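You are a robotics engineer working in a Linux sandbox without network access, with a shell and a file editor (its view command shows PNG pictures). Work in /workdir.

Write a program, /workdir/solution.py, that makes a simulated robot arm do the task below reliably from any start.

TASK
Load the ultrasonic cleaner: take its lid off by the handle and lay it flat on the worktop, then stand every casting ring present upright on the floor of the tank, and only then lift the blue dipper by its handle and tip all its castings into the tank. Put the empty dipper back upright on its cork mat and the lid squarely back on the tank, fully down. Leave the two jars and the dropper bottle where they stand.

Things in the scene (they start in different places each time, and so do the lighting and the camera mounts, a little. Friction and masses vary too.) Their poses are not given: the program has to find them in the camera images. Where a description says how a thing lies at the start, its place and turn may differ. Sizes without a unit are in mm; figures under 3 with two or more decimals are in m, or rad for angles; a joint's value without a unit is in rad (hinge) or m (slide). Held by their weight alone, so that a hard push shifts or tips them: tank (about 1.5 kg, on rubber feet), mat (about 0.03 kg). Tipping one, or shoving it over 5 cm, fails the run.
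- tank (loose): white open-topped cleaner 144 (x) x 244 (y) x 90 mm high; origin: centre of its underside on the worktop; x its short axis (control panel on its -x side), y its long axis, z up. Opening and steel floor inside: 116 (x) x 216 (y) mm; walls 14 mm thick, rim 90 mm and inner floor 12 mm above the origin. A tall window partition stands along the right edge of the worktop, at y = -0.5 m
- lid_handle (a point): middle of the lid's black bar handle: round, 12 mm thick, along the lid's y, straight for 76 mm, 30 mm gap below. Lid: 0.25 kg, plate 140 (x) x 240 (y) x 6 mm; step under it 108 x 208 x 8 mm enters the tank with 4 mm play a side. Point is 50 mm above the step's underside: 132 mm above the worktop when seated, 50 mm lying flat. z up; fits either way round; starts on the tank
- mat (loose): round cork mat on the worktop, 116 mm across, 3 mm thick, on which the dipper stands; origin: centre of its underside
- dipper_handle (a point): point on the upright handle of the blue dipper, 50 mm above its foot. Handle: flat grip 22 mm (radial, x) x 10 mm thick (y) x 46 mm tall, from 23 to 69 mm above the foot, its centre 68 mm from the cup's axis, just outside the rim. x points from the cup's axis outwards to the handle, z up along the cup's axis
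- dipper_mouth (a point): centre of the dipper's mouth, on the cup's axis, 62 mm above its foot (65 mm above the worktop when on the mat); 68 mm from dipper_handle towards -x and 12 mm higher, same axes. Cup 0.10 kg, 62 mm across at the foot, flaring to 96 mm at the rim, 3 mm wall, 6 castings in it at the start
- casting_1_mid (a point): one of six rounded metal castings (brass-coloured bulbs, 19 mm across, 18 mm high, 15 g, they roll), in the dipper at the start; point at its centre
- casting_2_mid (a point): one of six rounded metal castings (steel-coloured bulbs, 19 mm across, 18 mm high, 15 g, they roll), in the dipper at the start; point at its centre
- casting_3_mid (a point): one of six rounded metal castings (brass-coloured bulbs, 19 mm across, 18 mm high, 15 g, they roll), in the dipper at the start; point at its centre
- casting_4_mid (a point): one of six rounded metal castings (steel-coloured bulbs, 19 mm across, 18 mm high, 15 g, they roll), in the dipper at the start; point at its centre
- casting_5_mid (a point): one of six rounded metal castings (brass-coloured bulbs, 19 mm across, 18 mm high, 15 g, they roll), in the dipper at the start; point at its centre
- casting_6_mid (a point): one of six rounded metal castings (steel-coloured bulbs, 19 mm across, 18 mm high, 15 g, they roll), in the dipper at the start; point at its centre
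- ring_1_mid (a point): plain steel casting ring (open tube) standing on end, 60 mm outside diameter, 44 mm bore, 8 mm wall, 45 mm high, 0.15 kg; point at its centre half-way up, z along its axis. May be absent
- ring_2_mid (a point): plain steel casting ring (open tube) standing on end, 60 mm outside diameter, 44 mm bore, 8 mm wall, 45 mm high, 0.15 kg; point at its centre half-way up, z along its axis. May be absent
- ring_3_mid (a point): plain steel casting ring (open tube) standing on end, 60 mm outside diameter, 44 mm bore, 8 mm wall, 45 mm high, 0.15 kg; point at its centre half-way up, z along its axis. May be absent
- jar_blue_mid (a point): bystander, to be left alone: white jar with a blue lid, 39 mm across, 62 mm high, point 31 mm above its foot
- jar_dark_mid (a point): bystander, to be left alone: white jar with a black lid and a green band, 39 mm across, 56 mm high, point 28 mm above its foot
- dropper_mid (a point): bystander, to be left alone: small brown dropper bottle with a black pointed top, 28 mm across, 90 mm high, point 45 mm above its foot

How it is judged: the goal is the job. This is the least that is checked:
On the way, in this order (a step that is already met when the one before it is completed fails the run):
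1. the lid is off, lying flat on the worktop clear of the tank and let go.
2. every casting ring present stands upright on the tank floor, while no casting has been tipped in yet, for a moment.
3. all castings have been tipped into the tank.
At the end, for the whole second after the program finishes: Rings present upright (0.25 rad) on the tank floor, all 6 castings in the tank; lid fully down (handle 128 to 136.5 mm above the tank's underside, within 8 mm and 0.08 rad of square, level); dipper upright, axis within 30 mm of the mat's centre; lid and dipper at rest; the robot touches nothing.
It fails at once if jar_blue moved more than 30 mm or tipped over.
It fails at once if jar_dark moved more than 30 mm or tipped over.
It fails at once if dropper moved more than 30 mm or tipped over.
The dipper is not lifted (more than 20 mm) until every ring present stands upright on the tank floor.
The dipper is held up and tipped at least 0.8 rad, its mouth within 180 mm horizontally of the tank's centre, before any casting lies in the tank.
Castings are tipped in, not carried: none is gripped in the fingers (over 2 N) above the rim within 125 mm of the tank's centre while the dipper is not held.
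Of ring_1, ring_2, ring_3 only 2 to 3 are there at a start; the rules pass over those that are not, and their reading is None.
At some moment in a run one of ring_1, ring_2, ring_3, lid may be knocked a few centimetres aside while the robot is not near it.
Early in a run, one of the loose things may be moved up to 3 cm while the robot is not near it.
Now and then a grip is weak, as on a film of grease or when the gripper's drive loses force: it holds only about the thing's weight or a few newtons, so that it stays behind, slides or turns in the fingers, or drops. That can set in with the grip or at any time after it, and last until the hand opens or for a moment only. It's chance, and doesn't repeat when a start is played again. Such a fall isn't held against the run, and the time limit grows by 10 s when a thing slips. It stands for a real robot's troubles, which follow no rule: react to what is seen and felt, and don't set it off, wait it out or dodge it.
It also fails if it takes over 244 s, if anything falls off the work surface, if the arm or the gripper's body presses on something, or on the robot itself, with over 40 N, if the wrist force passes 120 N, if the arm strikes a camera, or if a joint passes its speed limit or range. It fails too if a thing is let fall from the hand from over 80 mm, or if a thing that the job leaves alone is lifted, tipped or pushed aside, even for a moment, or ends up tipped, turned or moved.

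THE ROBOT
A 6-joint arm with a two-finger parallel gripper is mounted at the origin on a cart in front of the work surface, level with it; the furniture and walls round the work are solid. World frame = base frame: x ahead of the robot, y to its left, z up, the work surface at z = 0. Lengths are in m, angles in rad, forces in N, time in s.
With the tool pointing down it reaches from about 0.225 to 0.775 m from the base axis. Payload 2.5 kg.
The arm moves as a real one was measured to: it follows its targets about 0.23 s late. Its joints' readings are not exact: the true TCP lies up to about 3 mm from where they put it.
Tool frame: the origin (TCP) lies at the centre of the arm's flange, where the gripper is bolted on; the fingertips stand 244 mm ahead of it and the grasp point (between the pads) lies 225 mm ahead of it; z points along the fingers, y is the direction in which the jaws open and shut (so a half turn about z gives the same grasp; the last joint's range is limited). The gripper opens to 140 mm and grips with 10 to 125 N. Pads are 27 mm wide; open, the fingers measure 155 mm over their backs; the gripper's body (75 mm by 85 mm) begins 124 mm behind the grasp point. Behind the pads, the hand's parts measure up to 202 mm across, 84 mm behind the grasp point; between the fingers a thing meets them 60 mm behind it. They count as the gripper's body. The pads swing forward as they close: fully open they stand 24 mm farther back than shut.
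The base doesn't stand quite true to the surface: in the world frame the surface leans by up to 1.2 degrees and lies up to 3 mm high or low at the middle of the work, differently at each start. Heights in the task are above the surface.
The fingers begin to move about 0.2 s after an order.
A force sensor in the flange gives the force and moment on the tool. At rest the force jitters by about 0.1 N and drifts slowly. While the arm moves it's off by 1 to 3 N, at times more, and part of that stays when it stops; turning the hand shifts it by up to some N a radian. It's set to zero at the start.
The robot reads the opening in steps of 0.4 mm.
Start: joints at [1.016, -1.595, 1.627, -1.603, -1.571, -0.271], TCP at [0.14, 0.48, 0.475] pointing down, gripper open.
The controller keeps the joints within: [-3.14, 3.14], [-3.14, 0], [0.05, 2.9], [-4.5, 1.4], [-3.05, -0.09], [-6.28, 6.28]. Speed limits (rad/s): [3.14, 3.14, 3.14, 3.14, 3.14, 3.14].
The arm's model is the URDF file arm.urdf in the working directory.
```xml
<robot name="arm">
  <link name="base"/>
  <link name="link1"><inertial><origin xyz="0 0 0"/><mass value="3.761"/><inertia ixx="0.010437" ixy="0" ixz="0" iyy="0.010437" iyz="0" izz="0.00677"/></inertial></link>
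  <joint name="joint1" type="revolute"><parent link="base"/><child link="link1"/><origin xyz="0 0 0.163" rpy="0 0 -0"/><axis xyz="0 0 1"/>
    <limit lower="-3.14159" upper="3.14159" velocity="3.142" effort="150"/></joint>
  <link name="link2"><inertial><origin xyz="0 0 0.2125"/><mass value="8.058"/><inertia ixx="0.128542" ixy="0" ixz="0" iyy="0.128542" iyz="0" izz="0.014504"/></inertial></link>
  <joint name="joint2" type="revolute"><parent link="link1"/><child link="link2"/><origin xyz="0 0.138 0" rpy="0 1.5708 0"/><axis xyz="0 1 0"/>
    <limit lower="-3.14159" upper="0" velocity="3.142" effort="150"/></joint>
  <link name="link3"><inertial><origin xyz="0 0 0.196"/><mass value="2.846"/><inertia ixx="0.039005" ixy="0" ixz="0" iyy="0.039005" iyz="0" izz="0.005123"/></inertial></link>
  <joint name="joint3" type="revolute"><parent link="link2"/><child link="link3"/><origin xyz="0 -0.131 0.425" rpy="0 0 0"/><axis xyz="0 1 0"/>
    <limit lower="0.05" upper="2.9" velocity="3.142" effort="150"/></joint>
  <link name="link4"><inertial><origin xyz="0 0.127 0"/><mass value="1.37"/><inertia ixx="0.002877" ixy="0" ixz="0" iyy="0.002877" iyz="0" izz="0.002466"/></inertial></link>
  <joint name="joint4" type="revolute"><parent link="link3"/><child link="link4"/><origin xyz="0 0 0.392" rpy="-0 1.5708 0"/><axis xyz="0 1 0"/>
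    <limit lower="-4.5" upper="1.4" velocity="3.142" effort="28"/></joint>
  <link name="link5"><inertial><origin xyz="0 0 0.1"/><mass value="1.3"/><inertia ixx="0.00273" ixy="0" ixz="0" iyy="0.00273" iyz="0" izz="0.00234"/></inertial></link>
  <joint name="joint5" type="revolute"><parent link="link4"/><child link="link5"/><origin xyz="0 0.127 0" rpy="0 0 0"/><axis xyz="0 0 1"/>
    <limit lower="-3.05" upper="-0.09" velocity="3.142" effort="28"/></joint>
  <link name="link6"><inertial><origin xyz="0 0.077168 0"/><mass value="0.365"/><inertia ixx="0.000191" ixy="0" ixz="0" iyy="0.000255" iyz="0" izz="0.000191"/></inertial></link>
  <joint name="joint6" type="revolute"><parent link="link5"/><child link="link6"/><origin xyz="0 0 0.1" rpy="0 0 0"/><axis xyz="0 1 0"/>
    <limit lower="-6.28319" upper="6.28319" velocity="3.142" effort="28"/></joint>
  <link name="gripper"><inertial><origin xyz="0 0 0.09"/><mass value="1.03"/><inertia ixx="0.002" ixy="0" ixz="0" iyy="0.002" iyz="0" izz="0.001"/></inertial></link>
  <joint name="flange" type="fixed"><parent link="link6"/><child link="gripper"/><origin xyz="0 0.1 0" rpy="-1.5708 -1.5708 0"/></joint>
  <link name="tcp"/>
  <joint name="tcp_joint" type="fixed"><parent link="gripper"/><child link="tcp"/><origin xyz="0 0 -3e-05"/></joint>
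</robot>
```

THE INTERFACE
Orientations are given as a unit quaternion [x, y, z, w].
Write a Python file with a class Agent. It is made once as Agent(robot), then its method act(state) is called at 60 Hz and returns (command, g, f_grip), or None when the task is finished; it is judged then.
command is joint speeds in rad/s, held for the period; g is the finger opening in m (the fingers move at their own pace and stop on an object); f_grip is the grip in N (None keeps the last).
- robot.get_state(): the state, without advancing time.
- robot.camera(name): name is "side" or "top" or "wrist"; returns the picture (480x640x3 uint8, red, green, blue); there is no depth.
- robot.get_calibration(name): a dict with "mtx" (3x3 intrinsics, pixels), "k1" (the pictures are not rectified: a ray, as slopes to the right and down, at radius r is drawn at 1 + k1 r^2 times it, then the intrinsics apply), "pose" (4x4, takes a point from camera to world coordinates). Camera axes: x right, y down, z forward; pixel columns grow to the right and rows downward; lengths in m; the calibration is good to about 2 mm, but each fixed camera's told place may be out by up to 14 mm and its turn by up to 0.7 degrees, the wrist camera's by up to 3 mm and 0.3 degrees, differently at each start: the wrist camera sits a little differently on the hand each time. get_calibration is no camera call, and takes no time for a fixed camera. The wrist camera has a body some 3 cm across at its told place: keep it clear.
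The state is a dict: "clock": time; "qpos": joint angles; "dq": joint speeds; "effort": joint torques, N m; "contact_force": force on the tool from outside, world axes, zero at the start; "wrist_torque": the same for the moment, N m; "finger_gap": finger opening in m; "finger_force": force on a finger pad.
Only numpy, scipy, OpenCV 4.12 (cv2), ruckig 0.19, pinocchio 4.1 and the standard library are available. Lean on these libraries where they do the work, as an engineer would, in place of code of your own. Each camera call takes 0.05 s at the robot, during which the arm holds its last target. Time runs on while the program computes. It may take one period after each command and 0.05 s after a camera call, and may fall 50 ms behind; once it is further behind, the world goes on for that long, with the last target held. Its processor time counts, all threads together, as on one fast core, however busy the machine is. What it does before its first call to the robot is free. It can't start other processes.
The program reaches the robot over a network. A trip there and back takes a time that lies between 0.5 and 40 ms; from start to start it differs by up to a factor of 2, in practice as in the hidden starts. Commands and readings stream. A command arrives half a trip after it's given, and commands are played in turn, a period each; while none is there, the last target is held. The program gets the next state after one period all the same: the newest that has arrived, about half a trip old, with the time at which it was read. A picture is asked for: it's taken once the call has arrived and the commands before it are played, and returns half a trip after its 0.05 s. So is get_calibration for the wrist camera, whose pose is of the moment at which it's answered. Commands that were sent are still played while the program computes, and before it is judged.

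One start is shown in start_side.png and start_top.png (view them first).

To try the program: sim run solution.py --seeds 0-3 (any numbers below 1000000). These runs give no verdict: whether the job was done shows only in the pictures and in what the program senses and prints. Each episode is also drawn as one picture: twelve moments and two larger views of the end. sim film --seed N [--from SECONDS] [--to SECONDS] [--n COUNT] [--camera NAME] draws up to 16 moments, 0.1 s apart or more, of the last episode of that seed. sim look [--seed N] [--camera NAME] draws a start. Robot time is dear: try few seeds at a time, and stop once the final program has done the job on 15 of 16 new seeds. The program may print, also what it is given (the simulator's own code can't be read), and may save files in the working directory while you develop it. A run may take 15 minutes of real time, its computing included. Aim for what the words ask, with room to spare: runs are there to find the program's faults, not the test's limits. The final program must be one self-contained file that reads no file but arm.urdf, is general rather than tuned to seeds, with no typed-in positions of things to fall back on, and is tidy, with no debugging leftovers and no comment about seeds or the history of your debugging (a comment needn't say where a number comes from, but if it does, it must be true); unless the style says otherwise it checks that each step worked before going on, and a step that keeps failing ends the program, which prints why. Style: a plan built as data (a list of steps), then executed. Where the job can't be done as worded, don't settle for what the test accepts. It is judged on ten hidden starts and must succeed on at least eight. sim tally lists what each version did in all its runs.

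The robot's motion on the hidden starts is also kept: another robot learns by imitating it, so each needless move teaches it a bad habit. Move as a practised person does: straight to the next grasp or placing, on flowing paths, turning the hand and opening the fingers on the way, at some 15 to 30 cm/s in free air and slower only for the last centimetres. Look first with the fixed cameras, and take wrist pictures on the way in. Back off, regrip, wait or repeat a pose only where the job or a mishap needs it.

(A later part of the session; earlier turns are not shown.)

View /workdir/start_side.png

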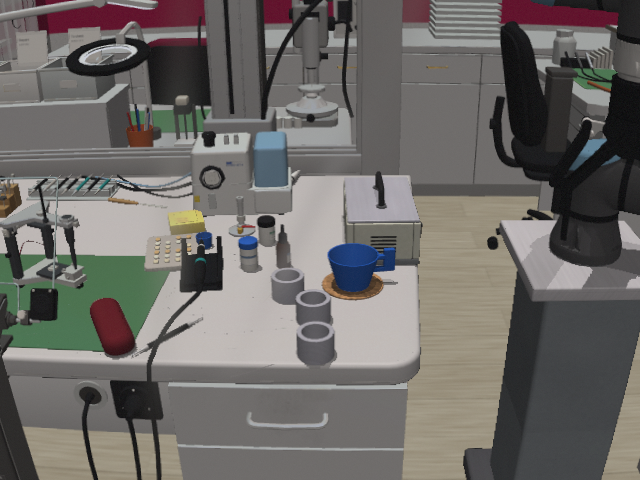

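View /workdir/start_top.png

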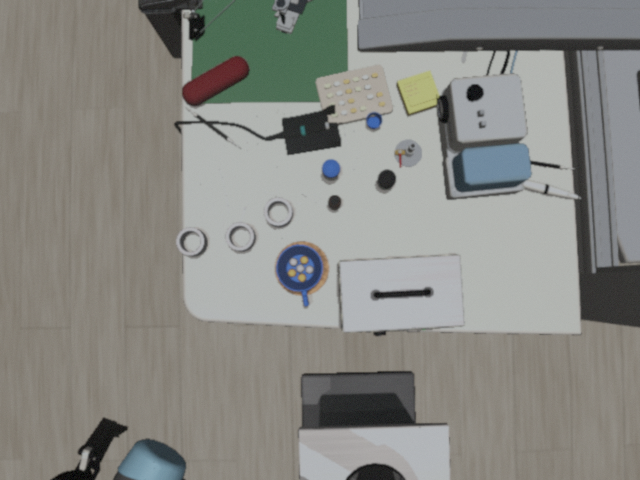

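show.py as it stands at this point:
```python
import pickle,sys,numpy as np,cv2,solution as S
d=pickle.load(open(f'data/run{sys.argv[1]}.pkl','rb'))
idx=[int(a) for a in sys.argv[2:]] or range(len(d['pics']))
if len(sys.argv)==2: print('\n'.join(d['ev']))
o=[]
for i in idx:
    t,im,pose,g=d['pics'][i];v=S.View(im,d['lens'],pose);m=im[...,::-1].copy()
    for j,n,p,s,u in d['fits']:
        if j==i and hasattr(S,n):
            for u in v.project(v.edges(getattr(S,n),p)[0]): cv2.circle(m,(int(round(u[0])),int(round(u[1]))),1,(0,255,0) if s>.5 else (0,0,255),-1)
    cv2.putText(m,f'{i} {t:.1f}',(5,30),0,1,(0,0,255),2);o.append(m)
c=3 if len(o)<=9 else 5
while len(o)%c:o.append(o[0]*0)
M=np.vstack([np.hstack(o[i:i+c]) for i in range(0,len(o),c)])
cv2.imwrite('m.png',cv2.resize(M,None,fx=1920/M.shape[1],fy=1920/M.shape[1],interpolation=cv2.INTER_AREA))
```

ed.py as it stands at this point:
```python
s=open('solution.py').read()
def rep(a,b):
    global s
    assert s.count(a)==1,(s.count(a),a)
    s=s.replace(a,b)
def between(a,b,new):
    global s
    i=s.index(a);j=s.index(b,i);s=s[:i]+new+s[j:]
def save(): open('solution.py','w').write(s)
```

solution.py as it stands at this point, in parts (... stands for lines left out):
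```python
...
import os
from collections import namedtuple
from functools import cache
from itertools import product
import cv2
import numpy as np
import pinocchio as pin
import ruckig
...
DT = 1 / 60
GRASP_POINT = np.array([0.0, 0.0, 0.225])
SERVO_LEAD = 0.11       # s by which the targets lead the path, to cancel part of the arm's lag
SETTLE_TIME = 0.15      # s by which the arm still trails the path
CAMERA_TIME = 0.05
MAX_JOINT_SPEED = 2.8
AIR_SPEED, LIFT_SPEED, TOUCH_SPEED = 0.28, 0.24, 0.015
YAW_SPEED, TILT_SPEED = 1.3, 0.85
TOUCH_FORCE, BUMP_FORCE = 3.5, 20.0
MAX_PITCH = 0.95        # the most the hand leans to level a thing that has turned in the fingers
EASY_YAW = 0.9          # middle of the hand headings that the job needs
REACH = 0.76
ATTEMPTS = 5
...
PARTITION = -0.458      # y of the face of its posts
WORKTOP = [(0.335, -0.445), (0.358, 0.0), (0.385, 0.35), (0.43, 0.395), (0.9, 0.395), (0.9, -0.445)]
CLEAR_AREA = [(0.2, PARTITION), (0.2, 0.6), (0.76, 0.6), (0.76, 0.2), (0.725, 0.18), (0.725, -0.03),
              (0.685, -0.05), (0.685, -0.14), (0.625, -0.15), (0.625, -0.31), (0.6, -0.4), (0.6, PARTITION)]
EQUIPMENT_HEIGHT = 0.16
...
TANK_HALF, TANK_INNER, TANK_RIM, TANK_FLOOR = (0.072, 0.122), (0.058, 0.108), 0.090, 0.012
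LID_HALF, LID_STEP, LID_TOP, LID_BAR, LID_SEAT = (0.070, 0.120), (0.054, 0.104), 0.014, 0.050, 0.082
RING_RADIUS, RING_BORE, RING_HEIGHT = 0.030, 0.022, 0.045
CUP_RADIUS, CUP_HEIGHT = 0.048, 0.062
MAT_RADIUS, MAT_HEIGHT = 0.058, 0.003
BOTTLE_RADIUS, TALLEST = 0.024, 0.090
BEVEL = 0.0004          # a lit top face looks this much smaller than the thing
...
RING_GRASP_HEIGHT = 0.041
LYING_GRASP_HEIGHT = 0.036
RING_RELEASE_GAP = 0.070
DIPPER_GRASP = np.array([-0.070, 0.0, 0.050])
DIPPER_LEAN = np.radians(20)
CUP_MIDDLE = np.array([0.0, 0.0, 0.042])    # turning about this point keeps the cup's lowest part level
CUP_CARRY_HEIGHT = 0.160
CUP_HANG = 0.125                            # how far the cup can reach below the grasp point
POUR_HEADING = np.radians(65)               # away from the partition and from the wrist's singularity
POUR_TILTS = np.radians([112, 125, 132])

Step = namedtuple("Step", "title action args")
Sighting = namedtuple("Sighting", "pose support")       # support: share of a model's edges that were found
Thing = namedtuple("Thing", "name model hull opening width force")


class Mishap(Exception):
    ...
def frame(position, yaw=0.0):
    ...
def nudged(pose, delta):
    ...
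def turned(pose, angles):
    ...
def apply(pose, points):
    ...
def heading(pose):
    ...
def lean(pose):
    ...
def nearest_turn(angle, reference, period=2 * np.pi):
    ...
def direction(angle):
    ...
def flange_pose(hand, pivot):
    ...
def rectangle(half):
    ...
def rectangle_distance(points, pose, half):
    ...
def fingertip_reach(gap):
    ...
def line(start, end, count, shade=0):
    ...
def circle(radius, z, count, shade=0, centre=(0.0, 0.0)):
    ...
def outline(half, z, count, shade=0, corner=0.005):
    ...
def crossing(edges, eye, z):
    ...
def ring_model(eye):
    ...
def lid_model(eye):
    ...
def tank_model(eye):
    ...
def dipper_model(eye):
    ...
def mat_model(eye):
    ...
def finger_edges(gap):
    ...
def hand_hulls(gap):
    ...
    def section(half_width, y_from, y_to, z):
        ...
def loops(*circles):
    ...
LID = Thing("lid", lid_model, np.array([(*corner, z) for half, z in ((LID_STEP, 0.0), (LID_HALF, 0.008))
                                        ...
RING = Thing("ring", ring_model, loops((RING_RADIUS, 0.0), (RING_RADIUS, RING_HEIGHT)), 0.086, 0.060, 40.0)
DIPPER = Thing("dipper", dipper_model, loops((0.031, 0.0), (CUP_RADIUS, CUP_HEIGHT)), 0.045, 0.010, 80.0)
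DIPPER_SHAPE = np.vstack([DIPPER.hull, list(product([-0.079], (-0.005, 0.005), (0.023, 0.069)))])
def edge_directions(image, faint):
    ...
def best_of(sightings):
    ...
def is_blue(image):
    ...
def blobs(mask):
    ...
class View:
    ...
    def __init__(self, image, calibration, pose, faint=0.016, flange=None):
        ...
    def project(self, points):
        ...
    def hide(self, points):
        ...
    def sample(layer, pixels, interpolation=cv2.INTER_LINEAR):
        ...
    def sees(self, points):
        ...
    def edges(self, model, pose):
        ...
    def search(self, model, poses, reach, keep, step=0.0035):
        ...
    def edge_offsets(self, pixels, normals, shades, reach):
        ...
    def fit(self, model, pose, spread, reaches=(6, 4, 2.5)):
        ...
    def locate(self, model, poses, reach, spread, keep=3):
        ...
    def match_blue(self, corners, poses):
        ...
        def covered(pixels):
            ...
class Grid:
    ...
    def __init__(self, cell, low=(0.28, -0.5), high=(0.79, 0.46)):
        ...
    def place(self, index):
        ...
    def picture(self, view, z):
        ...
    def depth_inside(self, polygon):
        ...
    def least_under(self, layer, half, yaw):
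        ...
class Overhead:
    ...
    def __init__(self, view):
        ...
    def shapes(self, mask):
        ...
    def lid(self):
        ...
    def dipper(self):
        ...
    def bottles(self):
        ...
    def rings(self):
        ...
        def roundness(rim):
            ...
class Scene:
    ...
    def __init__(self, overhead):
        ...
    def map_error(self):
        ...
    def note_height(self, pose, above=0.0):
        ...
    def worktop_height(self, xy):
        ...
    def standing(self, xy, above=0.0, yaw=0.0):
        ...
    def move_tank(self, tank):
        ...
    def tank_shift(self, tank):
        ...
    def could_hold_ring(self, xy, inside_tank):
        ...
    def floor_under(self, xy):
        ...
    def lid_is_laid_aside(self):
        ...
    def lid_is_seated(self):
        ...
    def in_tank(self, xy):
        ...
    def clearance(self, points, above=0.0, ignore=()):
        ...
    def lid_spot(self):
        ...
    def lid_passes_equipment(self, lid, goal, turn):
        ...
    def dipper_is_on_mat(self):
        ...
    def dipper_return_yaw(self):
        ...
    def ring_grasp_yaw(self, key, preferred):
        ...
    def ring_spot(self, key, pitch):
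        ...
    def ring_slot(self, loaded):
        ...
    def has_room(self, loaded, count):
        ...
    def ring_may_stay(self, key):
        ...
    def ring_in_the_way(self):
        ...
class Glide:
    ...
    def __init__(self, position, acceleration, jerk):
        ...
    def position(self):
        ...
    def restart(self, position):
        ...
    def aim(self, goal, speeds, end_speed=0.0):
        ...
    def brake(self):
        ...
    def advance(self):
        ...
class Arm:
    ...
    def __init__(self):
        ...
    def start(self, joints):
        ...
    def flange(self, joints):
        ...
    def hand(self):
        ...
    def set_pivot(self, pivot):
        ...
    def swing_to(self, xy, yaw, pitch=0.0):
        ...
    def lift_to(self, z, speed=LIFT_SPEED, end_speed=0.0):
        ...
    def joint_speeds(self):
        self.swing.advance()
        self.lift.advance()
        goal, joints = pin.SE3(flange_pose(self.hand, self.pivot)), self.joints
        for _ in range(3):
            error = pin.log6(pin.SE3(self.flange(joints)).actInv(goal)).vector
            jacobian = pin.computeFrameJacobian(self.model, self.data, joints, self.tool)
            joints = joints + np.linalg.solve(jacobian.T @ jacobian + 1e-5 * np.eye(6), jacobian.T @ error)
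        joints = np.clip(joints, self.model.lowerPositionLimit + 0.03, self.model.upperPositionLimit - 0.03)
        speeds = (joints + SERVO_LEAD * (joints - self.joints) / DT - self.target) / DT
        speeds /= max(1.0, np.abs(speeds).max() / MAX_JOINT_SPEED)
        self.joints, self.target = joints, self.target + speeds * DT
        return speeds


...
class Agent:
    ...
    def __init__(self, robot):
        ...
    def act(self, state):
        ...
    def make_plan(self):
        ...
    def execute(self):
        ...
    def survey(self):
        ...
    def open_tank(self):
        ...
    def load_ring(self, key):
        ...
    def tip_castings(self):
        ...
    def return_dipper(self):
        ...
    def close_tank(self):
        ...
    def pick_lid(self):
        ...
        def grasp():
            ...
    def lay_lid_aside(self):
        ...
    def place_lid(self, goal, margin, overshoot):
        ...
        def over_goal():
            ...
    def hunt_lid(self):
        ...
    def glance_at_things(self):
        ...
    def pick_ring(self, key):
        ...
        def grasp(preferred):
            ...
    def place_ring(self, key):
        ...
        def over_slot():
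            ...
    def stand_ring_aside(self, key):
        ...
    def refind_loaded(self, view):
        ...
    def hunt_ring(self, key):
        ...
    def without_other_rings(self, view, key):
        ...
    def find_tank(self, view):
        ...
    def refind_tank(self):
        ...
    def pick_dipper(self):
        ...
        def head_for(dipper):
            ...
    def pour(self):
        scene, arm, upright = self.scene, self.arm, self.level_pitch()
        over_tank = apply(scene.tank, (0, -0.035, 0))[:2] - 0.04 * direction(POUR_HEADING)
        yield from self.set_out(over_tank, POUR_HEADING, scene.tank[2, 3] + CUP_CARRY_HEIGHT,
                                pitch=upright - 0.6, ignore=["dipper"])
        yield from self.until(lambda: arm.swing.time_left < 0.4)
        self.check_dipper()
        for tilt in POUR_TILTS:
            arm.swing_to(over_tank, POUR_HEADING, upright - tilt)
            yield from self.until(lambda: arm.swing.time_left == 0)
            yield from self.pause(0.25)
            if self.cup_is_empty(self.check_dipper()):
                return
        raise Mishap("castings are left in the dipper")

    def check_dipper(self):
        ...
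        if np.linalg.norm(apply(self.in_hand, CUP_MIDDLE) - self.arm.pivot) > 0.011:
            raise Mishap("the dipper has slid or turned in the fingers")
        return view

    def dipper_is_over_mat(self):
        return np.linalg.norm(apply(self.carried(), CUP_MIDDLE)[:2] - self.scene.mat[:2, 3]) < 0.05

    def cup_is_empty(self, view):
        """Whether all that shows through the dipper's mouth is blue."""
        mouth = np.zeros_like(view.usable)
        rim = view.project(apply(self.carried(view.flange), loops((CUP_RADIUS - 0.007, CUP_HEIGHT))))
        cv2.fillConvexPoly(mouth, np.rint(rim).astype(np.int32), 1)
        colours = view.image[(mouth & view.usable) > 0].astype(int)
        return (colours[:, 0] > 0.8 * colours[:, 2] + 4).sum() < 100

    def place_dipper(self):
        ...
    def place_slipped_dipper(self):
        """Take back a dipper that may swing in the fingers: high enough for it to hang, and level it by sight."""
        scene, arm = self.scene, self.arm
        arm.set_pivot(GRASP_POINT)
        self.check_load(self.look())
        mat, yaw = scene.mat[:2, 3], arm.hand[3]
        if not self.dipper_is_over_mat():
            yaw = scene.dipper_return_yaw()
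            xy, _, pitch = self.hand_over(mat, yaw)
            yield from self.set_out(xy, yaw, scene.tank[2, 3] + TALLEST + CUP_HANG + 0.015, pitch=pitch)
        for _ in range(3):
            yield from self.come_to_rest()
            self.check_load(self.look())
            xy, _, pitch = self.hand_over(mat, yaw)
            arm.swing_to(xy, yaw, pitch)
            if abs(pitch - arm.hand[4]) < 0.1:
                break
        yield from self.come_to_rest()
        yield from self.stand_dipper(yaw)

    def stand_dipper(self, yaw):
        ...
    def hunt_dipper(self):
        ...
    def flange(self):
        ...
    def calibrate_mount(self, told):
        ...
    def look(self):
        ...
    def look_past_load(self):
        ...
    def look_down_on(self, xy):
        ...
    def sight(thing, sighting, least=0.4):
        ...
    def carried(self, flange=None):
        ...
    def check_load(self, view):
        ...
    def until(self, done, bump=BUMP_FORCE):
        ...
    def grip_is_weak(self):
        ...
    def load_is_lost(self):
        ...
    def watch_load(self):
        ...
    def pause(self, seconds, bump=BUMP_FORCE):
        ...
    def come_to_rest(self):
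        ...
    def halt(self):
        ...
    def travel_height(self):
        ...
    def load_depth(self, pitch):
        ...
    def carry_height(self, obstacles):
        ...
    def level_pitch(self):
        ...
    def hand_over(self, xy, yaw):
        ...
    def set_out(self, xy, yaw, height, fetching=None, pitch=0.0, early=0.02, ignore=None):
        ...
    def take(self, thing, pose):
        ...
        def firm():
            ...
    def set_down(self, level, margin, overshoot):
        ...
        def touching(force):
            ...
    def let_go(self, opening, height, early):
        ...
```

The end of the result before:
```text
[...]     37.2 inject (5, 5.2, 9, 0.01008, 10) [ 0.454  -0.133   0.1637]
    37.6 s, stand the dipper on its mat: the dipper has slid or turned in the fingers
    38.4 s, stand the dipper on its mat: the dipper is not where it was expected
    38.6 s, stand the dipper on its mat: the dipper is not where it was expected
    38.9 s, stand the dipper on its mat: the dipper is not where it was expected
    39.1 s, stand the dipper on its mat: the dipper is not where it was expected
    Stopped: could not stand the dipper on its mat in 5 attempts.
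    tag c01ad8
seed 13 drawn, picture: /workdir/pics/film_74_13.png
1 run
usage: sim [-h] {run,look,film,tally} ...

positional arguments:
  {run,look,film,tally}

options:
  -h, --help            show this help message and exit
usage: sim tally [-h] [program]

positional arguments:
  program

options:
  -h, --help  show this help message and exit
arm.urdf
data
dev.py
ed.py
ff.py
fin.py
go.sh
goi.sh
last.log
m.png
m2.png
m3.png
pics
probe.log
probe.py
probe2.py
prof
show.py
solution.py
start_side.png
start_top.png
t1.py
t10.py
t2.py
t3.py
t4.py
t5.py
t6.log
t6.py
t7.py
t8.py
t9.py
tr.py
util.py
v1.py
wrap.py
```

```bash
cd /workdir; cat > t11.py <<'E'
import pickle,numpy as np
from solution import *
np.set_printoptions(precision=3,suppress=True)
for s in (2,5,6,7,9,10,11,12,14):
    d=pickle.load(open(f'data/run{s}.pkl','rb'))
    h=np.array([l[1] for l in d['log']]);i=h[:,4].argmin()
    arm=Arm();q=np.array(d['log'][i+10][0]['qpos']);F=arm.flange(q)
    pin.forwardKinematics(arm.model,arm.data,q)
    print(s,'t',round(d['log'][i][0]['clock'],1),'hand',h[i],'cam',(F@d['mount'])[:3,3],'flange',F[:3,3],'j5',arm.data.oMi[5].translation,'j6',arm.data.oMi[6].translation,'j4',arm.data.oMi[4].translation,q)
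print(d['mount'])
E
python t11.py; sim film --seed 14 --from 27 --to 36 --n 16 --camera side
```

```text
2 t 29.6 hand [ 0.492 -0.255  0.151  1.134 -1.606] cam [ 0.59  -0.04   0.133] flange [ 0.602 -0.021  0.205] j5 [0.654 0.069 0.301] j6 [0.644 0.07  0.202] j4 [ 0.642 -0.058  0.301] [-0.101 -0.815  1.267 -0.349 -2.804  0.097]
5 t 36.7 hand [ 0.421 -0.138  0.153  1.134 -1.606] cam [0.519 0.077 0.139] flange [0.531 0.096 0.207] j5 [0.58  0.187 0.304] j6 [0.573 0.186 0.204] j4 [0.591 0.061 0.304] [ 0.09  -0.924  1.455 -0.463 -2.614  0.059]
6 t 42.1 hand [ 0.411 -0.162  0.161  1.134 -1.606] cam [0.506 0.051 0.145] flange [0.52  0.073 0.215] j5 [0.569 0.164 0.311] j6 [0.562 0.163 0.212] j4 [0.576 0.037 0.311] [ 0.052 -0.968  1.509 -0.468 -2.653  0.064]
7 t 35.8 hand [ 0.403 -0.071  0.156  1.134 -1.606] cam [0.501 0.142 0.14 ] flange [0.512 0.163 0.21 ] j5 [0.56  0.255 0.307] j6 [0.554 0.254 0.207] j4 [0.586 0.131 0.307] [ 0.208 -0.915  1.431 -0.459 -2.497  0.045]
9 t 50.5 hand [ 0.522 -0.073  0.157  1.134 -1.596] cam [0.618 0.142 0.143] flange [0.631 0.161 0.213] j5 [0.677 0.252 0.31 ] j6 [0.673 0.252 0.211] j4 [0.699 0.127 0.31 ] [ 0.17  -0.662  0.957 -0.253 -2.534  0.035]
10 t 37.0 hand [ 0.507 -0.159  0.157  1.134 -1.599] cam [0.607 0.056 0.141] flange [0.617 0.075 0.213] j5 [0.665 0.166 0.31 ] j6 [0.659 0.166 0.21 ] j4 [0.671 0.039 0.31 ] [ 0.048 -0.76   1.141 -0.322 -2.657  0.052]
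11 t 30.5 hand [ 0.407 -0.175  0.155  1.134 -1.533] cam [0.504 0.041 0.154] flange [0.514 0.055 0.228] j5 [0.548 0.145 0.331] j6 [0.556 0.145 0.231] j4 [0.55  0.018 0.331] [ 0.02  -1.045  1.58  -0.621 -2.683 -0.078]
12 t 34.9 hand [ 0.488 -0.038  0.158  1.134 -1.61 ] cam [0.585 0.174 0.143] flange [0.598 0.196 0.211] j5 [0.646 0.288 0.307] j6 [0.64  0.287 0.207] j4 [0.675 0.164 0.307] [ 0.229 -0.701  1.04  -0.277 -2.475  0.049]
14 t 39.2 hand [ 0.493 -0.244  0.158  1.134 -1.609] cam [ 0.59 -0.03  0.14] flange [ 0.602 -0.01   0.211] j5 [0.655 0.08  0.306] j6 [0.645 0.081 0.207] j4 [ 0.645 -0.046  0.306] [-0.083 -0.815  1.253 -0.33  -2.786  0.101]
[[-0.    -0.977 -0.213  0.072]
 [ 1.    -0.    -0.001 -0.003]
 [ 0.001 -0.213  0.977  0.021]
 [ 0.     0.     0.     1.   ]]
picture: /workdir/pics/part_4_14.png
```

```bash
cd /workdir; sim film --seed 14 --from 37.6 --to 39.85 --n 16 --camera wrist; python - <<'E'
import pickle,numpy as np
d=pickle.load(open('data/run14.pkl','rb'))
from solution import *
arm=Arm()
for l in d['log'][::9]:
    t=l[0]['clock']
    if 36.4<t<40.2:
        F=arm.flange(l[0]['qpos']);print(round(t,2),np.round(l[1],3),'tilt',round(20+np.degrees(np.arccos(-F[2,2]))*np.sign(-l[1][4])), np.round(l[0]['contact_force'],2))
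E
```

```text
picture: /workdir/pics/part_5_14.png
36.45 [ 0.459 -0.039  0.158  0.658 -0.001] tilt 22 [-1.8   2.09 -0.94]
36.6 [ 0.466 -0.08   0.158  0.755 -0.052] tilt 20 [-0.16  1.21 -0.9 ]
36.75 [ 0.473 -0.122  0.158  0.851 -0.103] tilt 23 [-0.41  0.39 -2.13]
36.9 [ 0.48  -0.163  0.158  0.947 -0.154] tilt 26 [ 0.25  0.46 -2.23]
37.05 [ 0.486 -0.204  0.158  1.041 -0.205] tilt 29 [ 0.75  0.57 -2.6 ]
37.25 [ 0.489 -0.233  0.158  1.098 -0.255] tilt 33 [ 0.23 -1.01 -2.86]
37.4 [ 0.489 -0.243  0.158  1.105 -0.339] tilt 35 [ 0.06 -1.07 -1.73]
37.55 [ 0.49  -0.244  0.158  1.107 -0.459] tilt 40 [-0.86 -1.59 -1.02]
37.7 [ 0.49  -0.244  0.158  1.11  -0.587] tilt 47 [ 0.15  0.89 -0.9 ]
37.85 [ 0.49  -0.244  0.158  1.112 -0.714] tilt 54 [-0.31 -0.46 -1.22]
38.0 [ 0.491 -0.244  0.158  1.115 -0.842] tilt 62 [ 0.18 -0.25 -0.96]
38.15 [ 0.491 -0.244  0.158  1.117 -0.969] tilt 69 [ 0.52 -0.36 -0.21]
38.3 [ 0.491 -0.244  0.158  1.12  -1.097] tilt 76 [-0.87 -0.89 -0.36]
38.45 [ 0.491 -0.244  0.158  1.122 -1.224] tilt 84 [ 0.4  -0.41 -0.77]
38.6 [ 0.492 -0.244  0.158  1.125 -1.352] tilt 91 [-0.67 -0.06 -0.72]
38.75 [ 0.492 -0.244  0.158  1.127 -1.474] tilt 98 [0.52 0.53 0.12]
38.9 [ 0.492 -0.244  0.158  1.13  -1.561] tilt 105 [-0.11  0.66  0.13]
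39.05 [ 0.493 -0.244  0.158  1.133 -1.603] tilt 110 [-0.4  -0.82 -1.2 ]
39.2 [ 0.493 -0.244  0.158  1.134 -1.609] tilt 112 [ 0.07 -0.25  0.4 ]
39.35 [ 0.493 -0.244  0.158  1.134 -1.609] tilt 112 [-0.02 -0.74  0.71]
39.55 [ 0.493 -0.244  0.158  1.134 -1.609] tilt 112 [ 0.1  -0.69  0.81]
39.7 [ 0.492 -0.239  0.158  1.134 -1.591] tilt 112 [ 0.24 -0.85  0.01]
39.85 [ 0.49  -0.224  0.158  1.131 -1.53 ] tilt 111 [ 0.15 -1.28  0.43]
40.0 [ 0.485 -0.197  0.158  1.126 -1.424] tilt 107 [-0.15  0.47 -0.42]
40.15 [ 0.48  -0.165  0.158  1.12  -1.298] tilt 101 [-0.04 -1.39 -1.51]
```

View /workdir/pics/part_5_14.png

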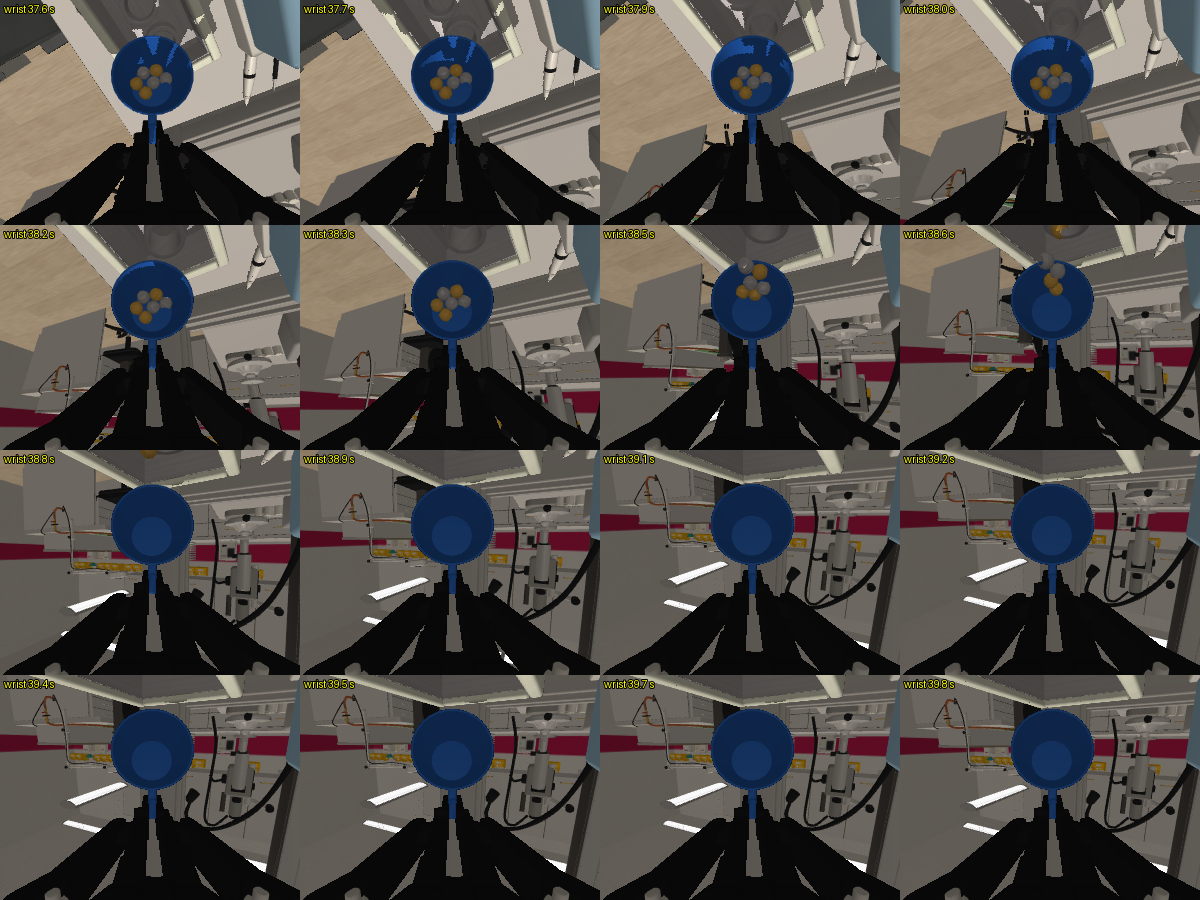

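```bash
cd /workdir; cat ff.py; python ff.py 2 3 5 6 7 10 11 12 14
```

```text
import pickle,sys,numpy as np
for s in sys.argv[1:]:
    d=pickle.load(open(f'data/run{s}.pkl','rb'));L=d['log'];i=0;o=[]
    while i<len(L):
        if L[i][3]:
            j=i
            while j<len(L) and L[j][3]:j+=1
            f=[l[0]['finger_force'] for l in L[i:j]];g=[l[0]['finger_gap']*1e3 for l in L[i:j]]
            o.append(f"{L[i][0]['clock']:.1f}: f {min(f):.0f}-{max(f):.0f} g {min(g):.1f}-{max(g):.1f}");i=j
        i+=1
    print(s,' | '.join(o));print('   touch',[e.split()[3] for e in d['ev'] if 'TOUCH' in e],'minsup',{n:round(float(min(f[3] for f in d["fits"] if f[1]==n and f[0]>0)),2) for n in sorted({f[1] for f in d['fits'] if f[0]>0})})
2 4.9: f 49-50 g 9.6-9.6 | 11.8: f 40-41 g 57.5-57.5 | 17.7: f 39-45 g 56.7-58.3 | 24.8: f 78-83 g 7.6-7.6 | 36.6: f 49-50 g 9.6-9.6
   touch ['-2.5', '2.0', '0.8', '2.3', '-2.7'] minsup {'dipper_model': 0.7, 'lid_model': 0.72, 'mat_model': 0.89, 'ring_model': 0.73, 'tank_model': 0.67}
3 4.6: f 49-51 g 8.8-8.8 | 12.5: f 45-47 g 57.1-57.1 | 19.1: f 44-47 g 56.7-56.7 | 26.7: f 14-53 g 55.5-57.9 | 34.8: f 74-81 g 7.6-7.6 | 47.2: f 49-51 g 9.2-9.2
   touch ['-7.4', '-4.6', '-4.3', '-1.2', '0.7', '-1.3'] minsup {'dipper_model': 0.69, 'lid_model': 0.81, 'mat_model': 0.94, 'ring_model': 0.64, 'tank_model': 0.46}
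5 4.4: f 49-50 g 9.2-9.2 | 11.6: f 40-41 g 58.7-58.7 | 17.4: f 41-41 g 57.5-57.5 | 24.4: f 41-41 g 58.3-58.3 | 32.4: f 78-83 g 7.6-7.6 | 45.1: f 49-50 g 9.6-9.6
   touch ['-4.2', '1.3', '0.2', '-1.2', '-0.4', '-1.7'] minsup {'dipper_model': 0.82, 'lid_model': 0.75, 'mat_model': 0.91, 'ring_model': 0.71, 'tank_model': 0.58}
6 4.4: f 49-50 g 9.2-9.2 | 11.6: f 1-41 g 55.1-58.7 | 15.8: f 41-42 g 56.7-56.7 | 21.5: f 41-41 g 56.7-56.7 | 28.4: f 42-42 g 56.7-56.7 | 37.6: f 27-84 g 7.6-9.2 | 50.6: f 49-49 g 9.6-9.6
   touch ['-4.9', '0.2', '0.3', '-0.3', '1.1', '-2.3'] minsup {'dipper_model': 0.87, 'lid_model': 0.85, 'mat_model': 0.93, 'ring_model': 0.51, 'tank_model': 0.49}
7 4.2: f 49-50 g 9.2-9.2 | 11.1: f 40-41 g 58.7-58.7 | 17.2: f 41-41 g 57.1-57.1 | 24.2: f 42-42 g 56.7-56.7 | 31.6: f 9-82 g 7.2-9.6 | 43.9: f 49-49 g 9.6-9.6
   touch ['-4.3', '0.3', '-0.1', '-1.9', '1.5', '-4.1'] minsup {'dipper_model': 0.7, 'lid_model': 0.75, 'mat_model': 0.96, 'ring_model': 0.67, 'tank_model': 0.58}
10 4.7: f 49-50 g 9.2-9.2 | 13.1: f 35-43 g 56.7-57.9 | 18.7: f 40-41 g 58.3-58.3 | 25.4: f 41-41 g 58.7-58.7 | 32.6: f 78-83 g 7.6-7.6 | 45.1: f 15-55 g 9.2-11.2
   touch ['-4.3', '1.8', '0.3', '-0.3', '2.7', '-2.3'] minsup {'dipper_model': 0.68, 'lid_model': 0.67, 'mat_model': 0.88, 'ring_model': 0.22, 'tank_model': 0.6}
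11 4.7: f 49-50 g 9.2-9.2 | 11.5: f 41-41 g 57.9-57.9 | 18.3: f 41-41 g 57.9-57.9 | 26.0: f 78-83 g 7.6-8.0 | 38.1: f 49-49 g 9.6-9.6
   touch ['-4.3', '-1.4', '-1.2', '3.9', '-4.5'] minsup {'dipper_model': 0.69, 'lid_model': 0.7, 'mat_model': 0.84, 'ring_model': 0.59, 'tank_model': 0.56}
12 4.3: f 49-50 g 9.2-9.2 | 11.2: f 41-41 g 58.3-58.3 | 16.8: f 41-41 g 57.9-57.9 | 23.3: f 41-42 g 56.7-56.7 | 30.8: f 78-83 g 7.6-7.6 | 43.1: f 49-49 g 9.6-9.6
   touch ['-3.7', '-1.4', '-0.4', '0.0', '1.4', '-2.7'] minsup {'dipper_model': 0.8, 'lid_model': 0.83, 'mat_model': 0.94, 'ring_model': 0.2, 'tank_model': 0.64}
14 5.1: f 30-50 g 9.6-10.4 | 12.2: f 41-41 g 57.5-57.5 | 18.6: f 40-41 g 58.7-58.7 | 26.4: f 41-41 g 57.5-57.5 | 34.6: f 78-83 g 7.2-7.6 | 46.9: f 49-49 g 9.2-9.2
   touch ['-2.1', '0.2', '0.6', '1.0', '-0.2', '-2.3'] minsup {'dipper_model': 0.85, 'lid_model': 0.61, 'mat_model': 0.9, 'ring_model': 0.6, 'tank_model': 0.56}
```

```bash
cd /workdir; python - <<'E'
import pickle,numpy as np
for s in (3,6,7,10,14):
    d=pickle.load(open(f'data/run{s}.pkl','rb'));L=d['log']
    idx=[i for i,l in enumerate(L) if l[3] and l[0]['finger_force']<36]
    print('seed',s)
    last=-9
    for i in idx:
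        if i-last>3:print('  --')
        l=L[i];print('  ',round(l[0]['clock'],2),round(l[0]['finger_force'],1),round(l[0]['finger_gap']*1e3,1),np.round(l[1],3));last=i
E
python show.py 7 | grep -i dipper
```

```text
seed 3
  --
   27.88 23.5 57.5 [0.556 0.221 0.151 1.546 0.   ]
   27.9 20.7 57.5 [0.554 0.216 0.151 1.546 0.   ]
   27.92 17.5 57.5 [0.553 0.212 0.151 1.546 0.   ]
   27.93 15.6 57.9 [0.552 0.207 0.151 1.546 0.   ]
   27.95 15.1 57.9 [0.551 0.203 0.151 1.546 0.   ]
   27.97 14.3 57.9 [0.55  0.198 0.151 1.546 0.   ]
seed 6
  --
   11.81 28.9 58.7 [0.578 0.11  0.051 1.55  0.   ]
   11.82 20.9 58.3 [0.578 0.11  0.053 1.55  0.   ]
   11.84 13.3 58.3 [0.578 0.11  0.056 1.55  0.   ]
   11.86 8.9 58.3 [0.578 0.11  0.06  1.55  0.   ]
   11.88 5.3 58.3 [0.578 0.11  0.063 1.55  0.   ]
   11.89 5.5 58.3 [0.578 0.11  0.067 1.55  0.   ]
   11.91 6.3 58.3 [0.578 0.11  0.071 1.55  0.   ]
   11.93 7.0 57.9 [0.578 0.11  0.074 1.55  0.   ]
   11.94 7.4 57.9 [0.578 0.11  0.078 1.55  0.   ]
   11.96 7.6 57.9 [0.578 0.11  0.082 1.55  0.   ]
   11.97 7.7 57.9 [0.578 0.11  0.086 1.55  0.   ]
   11.99 7.8 57.9 [0.578 0.11  0.09  1.55  0.   ]
   12.01 1.5 55.1 [0.578 0.11  0.094 1.55  0.   ]
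  --
   37.81 33.1 9.2 [0.53  0.296 0.054 0.792 0.349]
   37.83 29.9 9.2 [0.53  0.296 0.056 0.792 0.349]
   37.84 28.3 9.2 [0.53  0.296 0.057 0.792 0.349]
   37.86 27.5 9.2 [0.53  0.296 0.058 0.792 0.349]
   37.88 27.0 9.2 [0.53  0.296 0.06  0.792 0.349]
seed 7
  --
   37.02 23.8 9.2 [ 0.438  0.018  0.156  0.898 -1.025]
   37.04 13.3 9.6 [ 0.439  0.021  0.156  0.892 -1.011]
   37.06 9.5 9.6 [ 0.44   0.023  0.156  0.886 -0.997]
seed 10
  --
   14.28 35.1 57.1 [0.557 0.062 0.152 1.921 0.   ]
  --
   45.68 25.6 10.4 [ 0.456 -0.321  0.154 -0.248 -0.   ]
   45.7 19.8 10.8 [ 0.456 -0.321  0.158 -0.248 -0.   ]
   45.72 17.3 10.8 [ 0.456 -0.321  0.162 -0.248 -0.   ]
   45.73 15.4 11.2 [ 0.456 -0.321  0.166 -0.248 -0.   ]
seed 14
  --
   7.43 35.4 10.0 [ 0.476  0.048  0.151 -0.079  0.   ]
   7.45 33.2 10.0 [ 0.476  0.048  0.148 -0.079  0.   ]
   7.47 31.8 10.4 [ 0.476  0.048  0.145 -0.079  0.   ]
   7.48 31.2 10.4 [ 0.476  0.048  0.142 -0.079  0.   ]
   7.5 31.0 10.4 [ 0.476  0.048  0.138 -0.079  0.   ]
   7.52 30.8 10.4 [ 0.476  0.048  0.135 -0.079  0.   ]
   7.53 30.7 10.4 [ 0.476  0.048  0.131 -0.079  0.   ]
   7.55 30.7 10.4 [ 0.476  0.048  0.127 -0.079  0.   ]
   7.57 30.6 10.4 [ 0.476  0.048  0.123 -0.079  0.   ]
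   7.58 30.6 10.4 [ 0.476  0.048  0.119 -0.079  0.   ]
   7.6 30.6 10.4 [ 0.476  0.048  0.115 -0.079  0.   ]
   7.62 30.6 10.4 [ 0.476  0.048  0.111 -0.079  0.   ]
   7.63 30.6 10.4 [ 0.476  0.048  0.107 -0.079  0.   ]
   7.65 30.6 10.4 [ 0.476  0.048  0.103 -0.079  0.   ]
   7.67 30.6 10.4 [ 0.476  0.048  0.099 -0.079  0.   ]
   7.68 30.6 10.4 [ 0.476  0.048  0.095 -0.079  0.   ]
   7.7 30.6 10.4 [ 0.476  0.048  0.091 -0.079  0.   ]
   7.72 30.6 10.4 [ 0.476  0.048  0.087 -0.079  0.   ]
   7.73 30.6 10.4 [ 0.476  0.048  0.083 -0.079  0.   ]
   7.75 30.6 10.4 [ 0.476  0.048  0.079 -0.079  0.   ]
   7.77 30.6 10.4 [ 0.476  0.048  0.076 -0.079  0.   ]
   7.78 30.6 10.4 [ 0.476  0.048  0.073 -0.079  0.   ]
   7.8 30.6 10.4 [ 0.476  0.048  0.069 -0.079  0.   ]
   7.82 30.6 10.4 [ 0.476  0.048  0.067 -0.079  0.   ]
   7.83 30.6 10.4 [ 0.476  0.048  0.064 -0.079  0.   ]
   7.85 30.6 10.4 [ 0.476  0.048  0.062 -0.079  0.   ]
   7.87 30.6 10.4 [ 0.476  0.048  0.06  -0.079  0.   ]
   7.88 30.6 10.4 [ 0.476  0.048  0.058 -0.079  0.   ]
   7.9 30.6 10.4 [ 0.476  0.048  0.057 -0.079  0.   ]
   7.92 30.6 10.4 [ 0.476  0.048  0.055 -0.079  0.   ]
   7.93 30.6 10.4 [ 0.476  0.048  0.055 -0.079  0.   ]
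   7.95 30.6 10.4 [ 0.476  0.048  0.054 -0.079  0.   ]
   7.97 30.6 10.4 [ 0.476  0.048  0.053 -0.079  0.   ]
   7.98 30.6 10.4 [ 0.476  0.048  0.053 -0.079  0.   ]
   8.0 30.6 10.4 [ 0.476  0.048  0.052 -0.079  0.   ]
   8.02 30.6 10.4 [ 0.476  0.048  0.052 -0.079  0.   ]
   8.03 30.6 10.4 [ 0.476  0.048  0.052 -0.079  0.   ]
   8.05 30.6 10.4 [ 0.476  0.048  0.052 -0.079  0.   ]
   8.07 30.6 10.4 [ 0.476  0.048  0.051 -0.079  0.   ]
   8.08 30.6 10.4 [ 0.476  0.048  0.051 -0.079  0.   ]
   8.1 30.6 10.4 [ 0.476  0.048  0.051 -0.079  0.   ]
   8.12 30.6 10.4 [ 0.476  0.048  0.051 -0.079  0.   ]
   8.13 30.6 10.4 [ 0.476  0.048  0.05  -0.079  0.   ]
   8.15 30.6 10.4 [ 0.476  0.048  0.05  -0.079  0.   ]
   8.17 30.6 10.4 [ 0.476  0.048  0.05  -0.079  0.   ]
   8.18 30.6 10.4 [ 0.476  0.048  0.05  -0.079  0.   ]
   8.2 30.6 10.4 [ 0.476  0.048  0.049 -0.079  0.   ]
   8.22 30.6 10.4 [ 0.476  0.048  0.049 -0.079  0.   ]
   8.23 30.6 10.4 [ 0.476  0.048  0.049 -0.079  0.   ]
   8.25 30.6 10.4 [ 0.476  0.048  0.049 -0.079  0.   ]
   8.27 30.6 10.4 [ 0.476  0.048  0.048 -0.079  0.   ]
   8.28 30.6 10.4 [ 0.476  0.048  0.048 -0.079  0.   ]
   8.3 30.6 10.4 [ 0.476  0.048  0.048 -0.079  0.   ]
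   8.32 30.6 10.4 [ 0.476  0.048  0.048 -0.079  0.   ]
   8.33 30.6 10.4 [ 0.476  0.048  0.047 -0.079  0.   ]
   8.35 30.6 10.4 [ 0.476  0.048  0.047 -0.079  0.   ]
   8.37 30.6 10.4 [ 0.476  0.048  0.047 -0.079  0.   ]
   8.38 30.6 10.4 [ 0.476  0.048  0.047 -0.079  0.   ]
   8.4 30.6 10.4 [ 0.476  0.048  0.046 -0.079  0.   ]
   8.42 30.6 10.4 [ 0.476  0.048  0.046 -0.079  0.   ]
   8.43 30.7 10.4 [ 0.476  0.048  0.046 -0.079  0.   ]
   8.45 30.6 10.4 [ 0.476  0.048  0.046 -0.079  0.   ]
   8.47 30.5 10.4 [ 0.476  0.048  0.045 -0.079  0.   ]
   8.48 30.5 10.4 [ 0.476  0.048  0.045 -0.079  0.   ]
   8.5 30.4 10.4 [ 0.476  0.048  0.045 -0.079  0.   ]
   8.52 30.3 10.4 [ 0.476  0.048  0.045 -0.079  0.   ]
   8.53 30.2 10.4 [ 0.476  0.048  0.044 -0.079  0.   ]
2.28 pic0 dipper_model [0.5186 0.227  0.0026] yaw 0.239 lean 0.000 s 0.73
30.25 pic14 dipper_model [0.5191 0.2255 0.0025] yaw 0.210 lean 0.001 s 0.91
30.83 pic15 dipper_model [0.5199 0.2257 0.0031] yaw 0.208 lean 0.001 s 0.94
32.03 pic16 dipper_model [0.5202 0.2262 0.0161] yaw 0.207 lean 0.003 s 0.88
33.68 pic17 dipper_model [ 0.4212 -0.0105  0.1176] yaw 0.902 lean 0.440 s 0.85
36.08 pic18 dipper_model [ 0.386  -0.1057  0.1691] yaw 1.133 lean 1.925 s 0.86
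36.08 STEP stand the dipper on its mat
38.46 pic19 dipper_model [0.4938 0.1783 0.1189] yaw 0.462 lean 0.326 s 0.70
40.49 pic20 dipper_model [0.527  0.2274 0.0032] yaw 0.351 lean 0.010 s 0.91
```

```bash
cd /workdir; cp solution.py v2.py; cat > e1.py <<'E'
from ed import *
import ed
rep('''POUR_TILTS = np.radians([112, 125, 132])
''','''POUR_PLACE = (-0.008, -0.058, 0.0)          # of the cup's middle, in the tank's frame
# Tilts and heights to try.  At first the lip dips below the rim; steeper tilts need room for the camera.
POURS = [(np.radians(104), 0.130), (np.radians(116), 0.165), (np.radians(128), 0.205)]
''')
between('''        over_tank = apply(scene.tank, (0, -0.035, 0))''','''            yield from self.pause(0.25)''','''        over_tank = apply(scene.tank, POUR_PLACE)[:2]
        yield from self.set_out(over_tank, POUR_HEADING, scene.tank[2, 3] + CUP_CARRY_HEIGHT,
                                pitch=upright - 0.6, ignore=["dipper"])
        yield from self.until(lambda: arm.swing.time_left < 0.4)
        self.check_dipper()
        for tilt, height in POURS:
            arm.swing_to(over_tank, POUR_HEADING, upright - tilt)
            arm.lift_to(scene.tank[2, 3] + height, 0.04 if height < CUP_CARRY_HEIGHT else LIFT_SPEED)
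            yield from self.until(lambda: arm.swing.time_left == 0)
''')
rep('''        for _ in range(3):
            yield from self.come_to_rest()
            self.check_load(self.look())
            xy, _, pitch = self.hand_over(mat, yaw)
''','''        for _ in range(3):
            if self.dipper_rests_on_mat():
                break
            yield from self.come_to_rest()
            self.check_load(self.look())
            xy, _, pitch = self.hand_over(mat, yaw)
''')
rep('''    def cup_is_empty(self, view):''','''    def dipper_rests_on_mat(self):
        """Whether the held dipper's foot is down on the mat, so that it will stand when it is let go."""
        dipper, mat = self.carried(), self.scene.mat
        return (apply(dipper, DIPPER.hull)[:, 2].min() < mat[2, 3] + MAT_HEIGHT + 0.008 and lean(dipper) < 0.55
                and np.linalg.norm(dipper[:2, 3] - mat[:2, 3]) < 0.025)

    def cup_is_empty(self, view):''')
save()
E
python e1.py; awk 'length>120{print FILENAME":"FNR": "length}' solution.py; python show.py 13 | grep -i -E "dipper|TOUCH|TAKE" | head -40; python -m pyflakes solution.py
```

```text
solution.py:166: 121
solution.py:380: 121
solution.py:572: 121
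solution.py:573: 124
solution.py:948: 122
solution.py:1174: 122
solution.py:1188: 124
solution.py:1275: 124
solution.py:1282: 121
solution.py:1294: 121
solution.py:1482: 121
2.24 pic0 dipper_model [0.5333 0.2874 0.0007] yaw -0.074 lean 0.000 s 0.91
4.56 TAKE gap 0.0092 f 49.6 inhand [-0.      0.      0.2751]
7.96 TOUCH err -3.5 mm at [ 0.4519 -0.296  -0.005 ]
11.82 TAKE gap 0.0575 f 41.3 inhand [-0.      0.      0.2691]
14.72 TOUCH err 0.6 mm at [0.4867 0.0052 0.0104]
17.82 TAKE gap 0.0587 f 40.9 inhand [0.0001 0.     0.268 ]
21.25 TOUCH err 0.3 mm at [ 0.4835 -0.0627  0.0099]
23.47 pic11 dipper_model [0.5313 0.2887 0.0017] yaw -0.073 lean 0.000 s 0.90
24.05 pic12 dipper_model [0.5317 0.2886 0.0018] yaw -0.077 lean 0.000 s 0.93
24.78 TAKE gap 0.0076 f 77.8 inhand [0.0485 0.     0.296 ]
25.20 pic13 dipper_model [0.5296 0.2889 0.0108] yaw -0.077 lean 0.018 s 0.31
25.20 pic13 dipper_model [0.5198 0.2904 0.0051] yaw -0.077 lean 0.177 s 0.59
25.62 pic14 dipper_model [0.5211 0.289  0.0208] yaw -0.076 lean 0.192 s 0.22
25.62 pic14 dipper_model [0.5211 0.2884 0.0031] yaw -0.076 lean 0.222 s 0.58
25.68 pic15 dipper_model [0.5213 0.2885 0.0028] yaw -0.076 lean 0.227 s 0.59
25.68 pic15 dipper_model [0.5213 0.2885 0.0028] yaw -0.076 lean 0.227 s 0.59
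25.88 pic16 dipper_model [0.5215 0.2889 0.0029] yaw -0.077 lean 0.219 s 0.60
26.91 pic17 dipper_model [0.5324 0.2879 0.0188] yaw -0.077 lean 0.027 s 0.25
26.91 pic17 dipper_model [0.5164 0.2914 0.0102] yaw -0.071 lean 0.267 s 0.55
28.02 pic18 dipper_model [0.533  0.2885 0.0276] yaw -0.070 lean 0.011 s 0.22
28.02 pic18 dipper_model [0.5192 0.2914 0.0098] yaw -0.082 lean 0.265 s 0.50
29.07 TOUCH err 6.0 mm at [0.5341 0.2887 0.0138]
29.62 pic19 dipper_model [0.5313 0.2886 0.0024] yaw -0.079 lean 0.003 s 0.88
30.69 pic20 dipper_model [0.5312 0.2886 0.0021] yaw -0.079 lean 0.000 s 0.95
31.25 pic21 dipper_model [0.5309 0.2887 0.0006] yaw -0.077 lean 0.000 s 0.93
31.97 TAKE gap 0.0080 f 77.8 inhand [0.0485 0.     0.296 ]
32.38 pic22 dipper_model [0.53   0.2889 0.0149] yaw -0.077 lean 0.009 s 0.88
34.20 pic23 dipper_model [ 0.465  -0.0758  0.122 ] yaw 0.921 lean 0.499 s 0.86
36.60 pic24 dipper_model [ 0.4496 -0.1674  0.1698] yaw 1.135 lean 1.924 s 0.81
37.63 pic25 dipper_model [ 0.465  -0.0583  0.1521] yaw 1.103 lean 1.435 s 0.37
37.63 pic25 dipper_model [ 0.4731 -0.0429  0.144 ] yaw 1.110 lean 1.185 s 0.32
38.42 pic26 dipper_model [0.4893 0.0387 0.139 ] yaw 1.097 lean 0.811 s 0.25
38.42 pic26 dipper_model [ 0.4593 -0.0241  0.1607] yaw 1.116 lean 1.696 s 0.31
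38.63 pic27 dipper_model [0.489  0.0377 0.1384] yaw 1.097 lean 0.812 s 0.28
38.63 pic27 dipper_model [ 0.4591 -0.0237  0.1606] yaw 1.113 lean 1.700 s 0.29
38.85 pic28 dipper_model [0.4888 0.038  0.1383] yaw 1.096 lean 0.806 s 0.30
38.85 pic28 dipper_model [ 0.4593 -0.0249  0.1601] yaw 1.131 lean 1.709 s 0.32
39.08 pic29 dipper_model [0.4891 0.0373 0.1374] yaw 1.096 lean 0.810 s 0.28
39.08 pic29 dipper_model [ 0.4597 -0.0249  0.1608] yaw 1.125 lean 1.678 s 0.28
```

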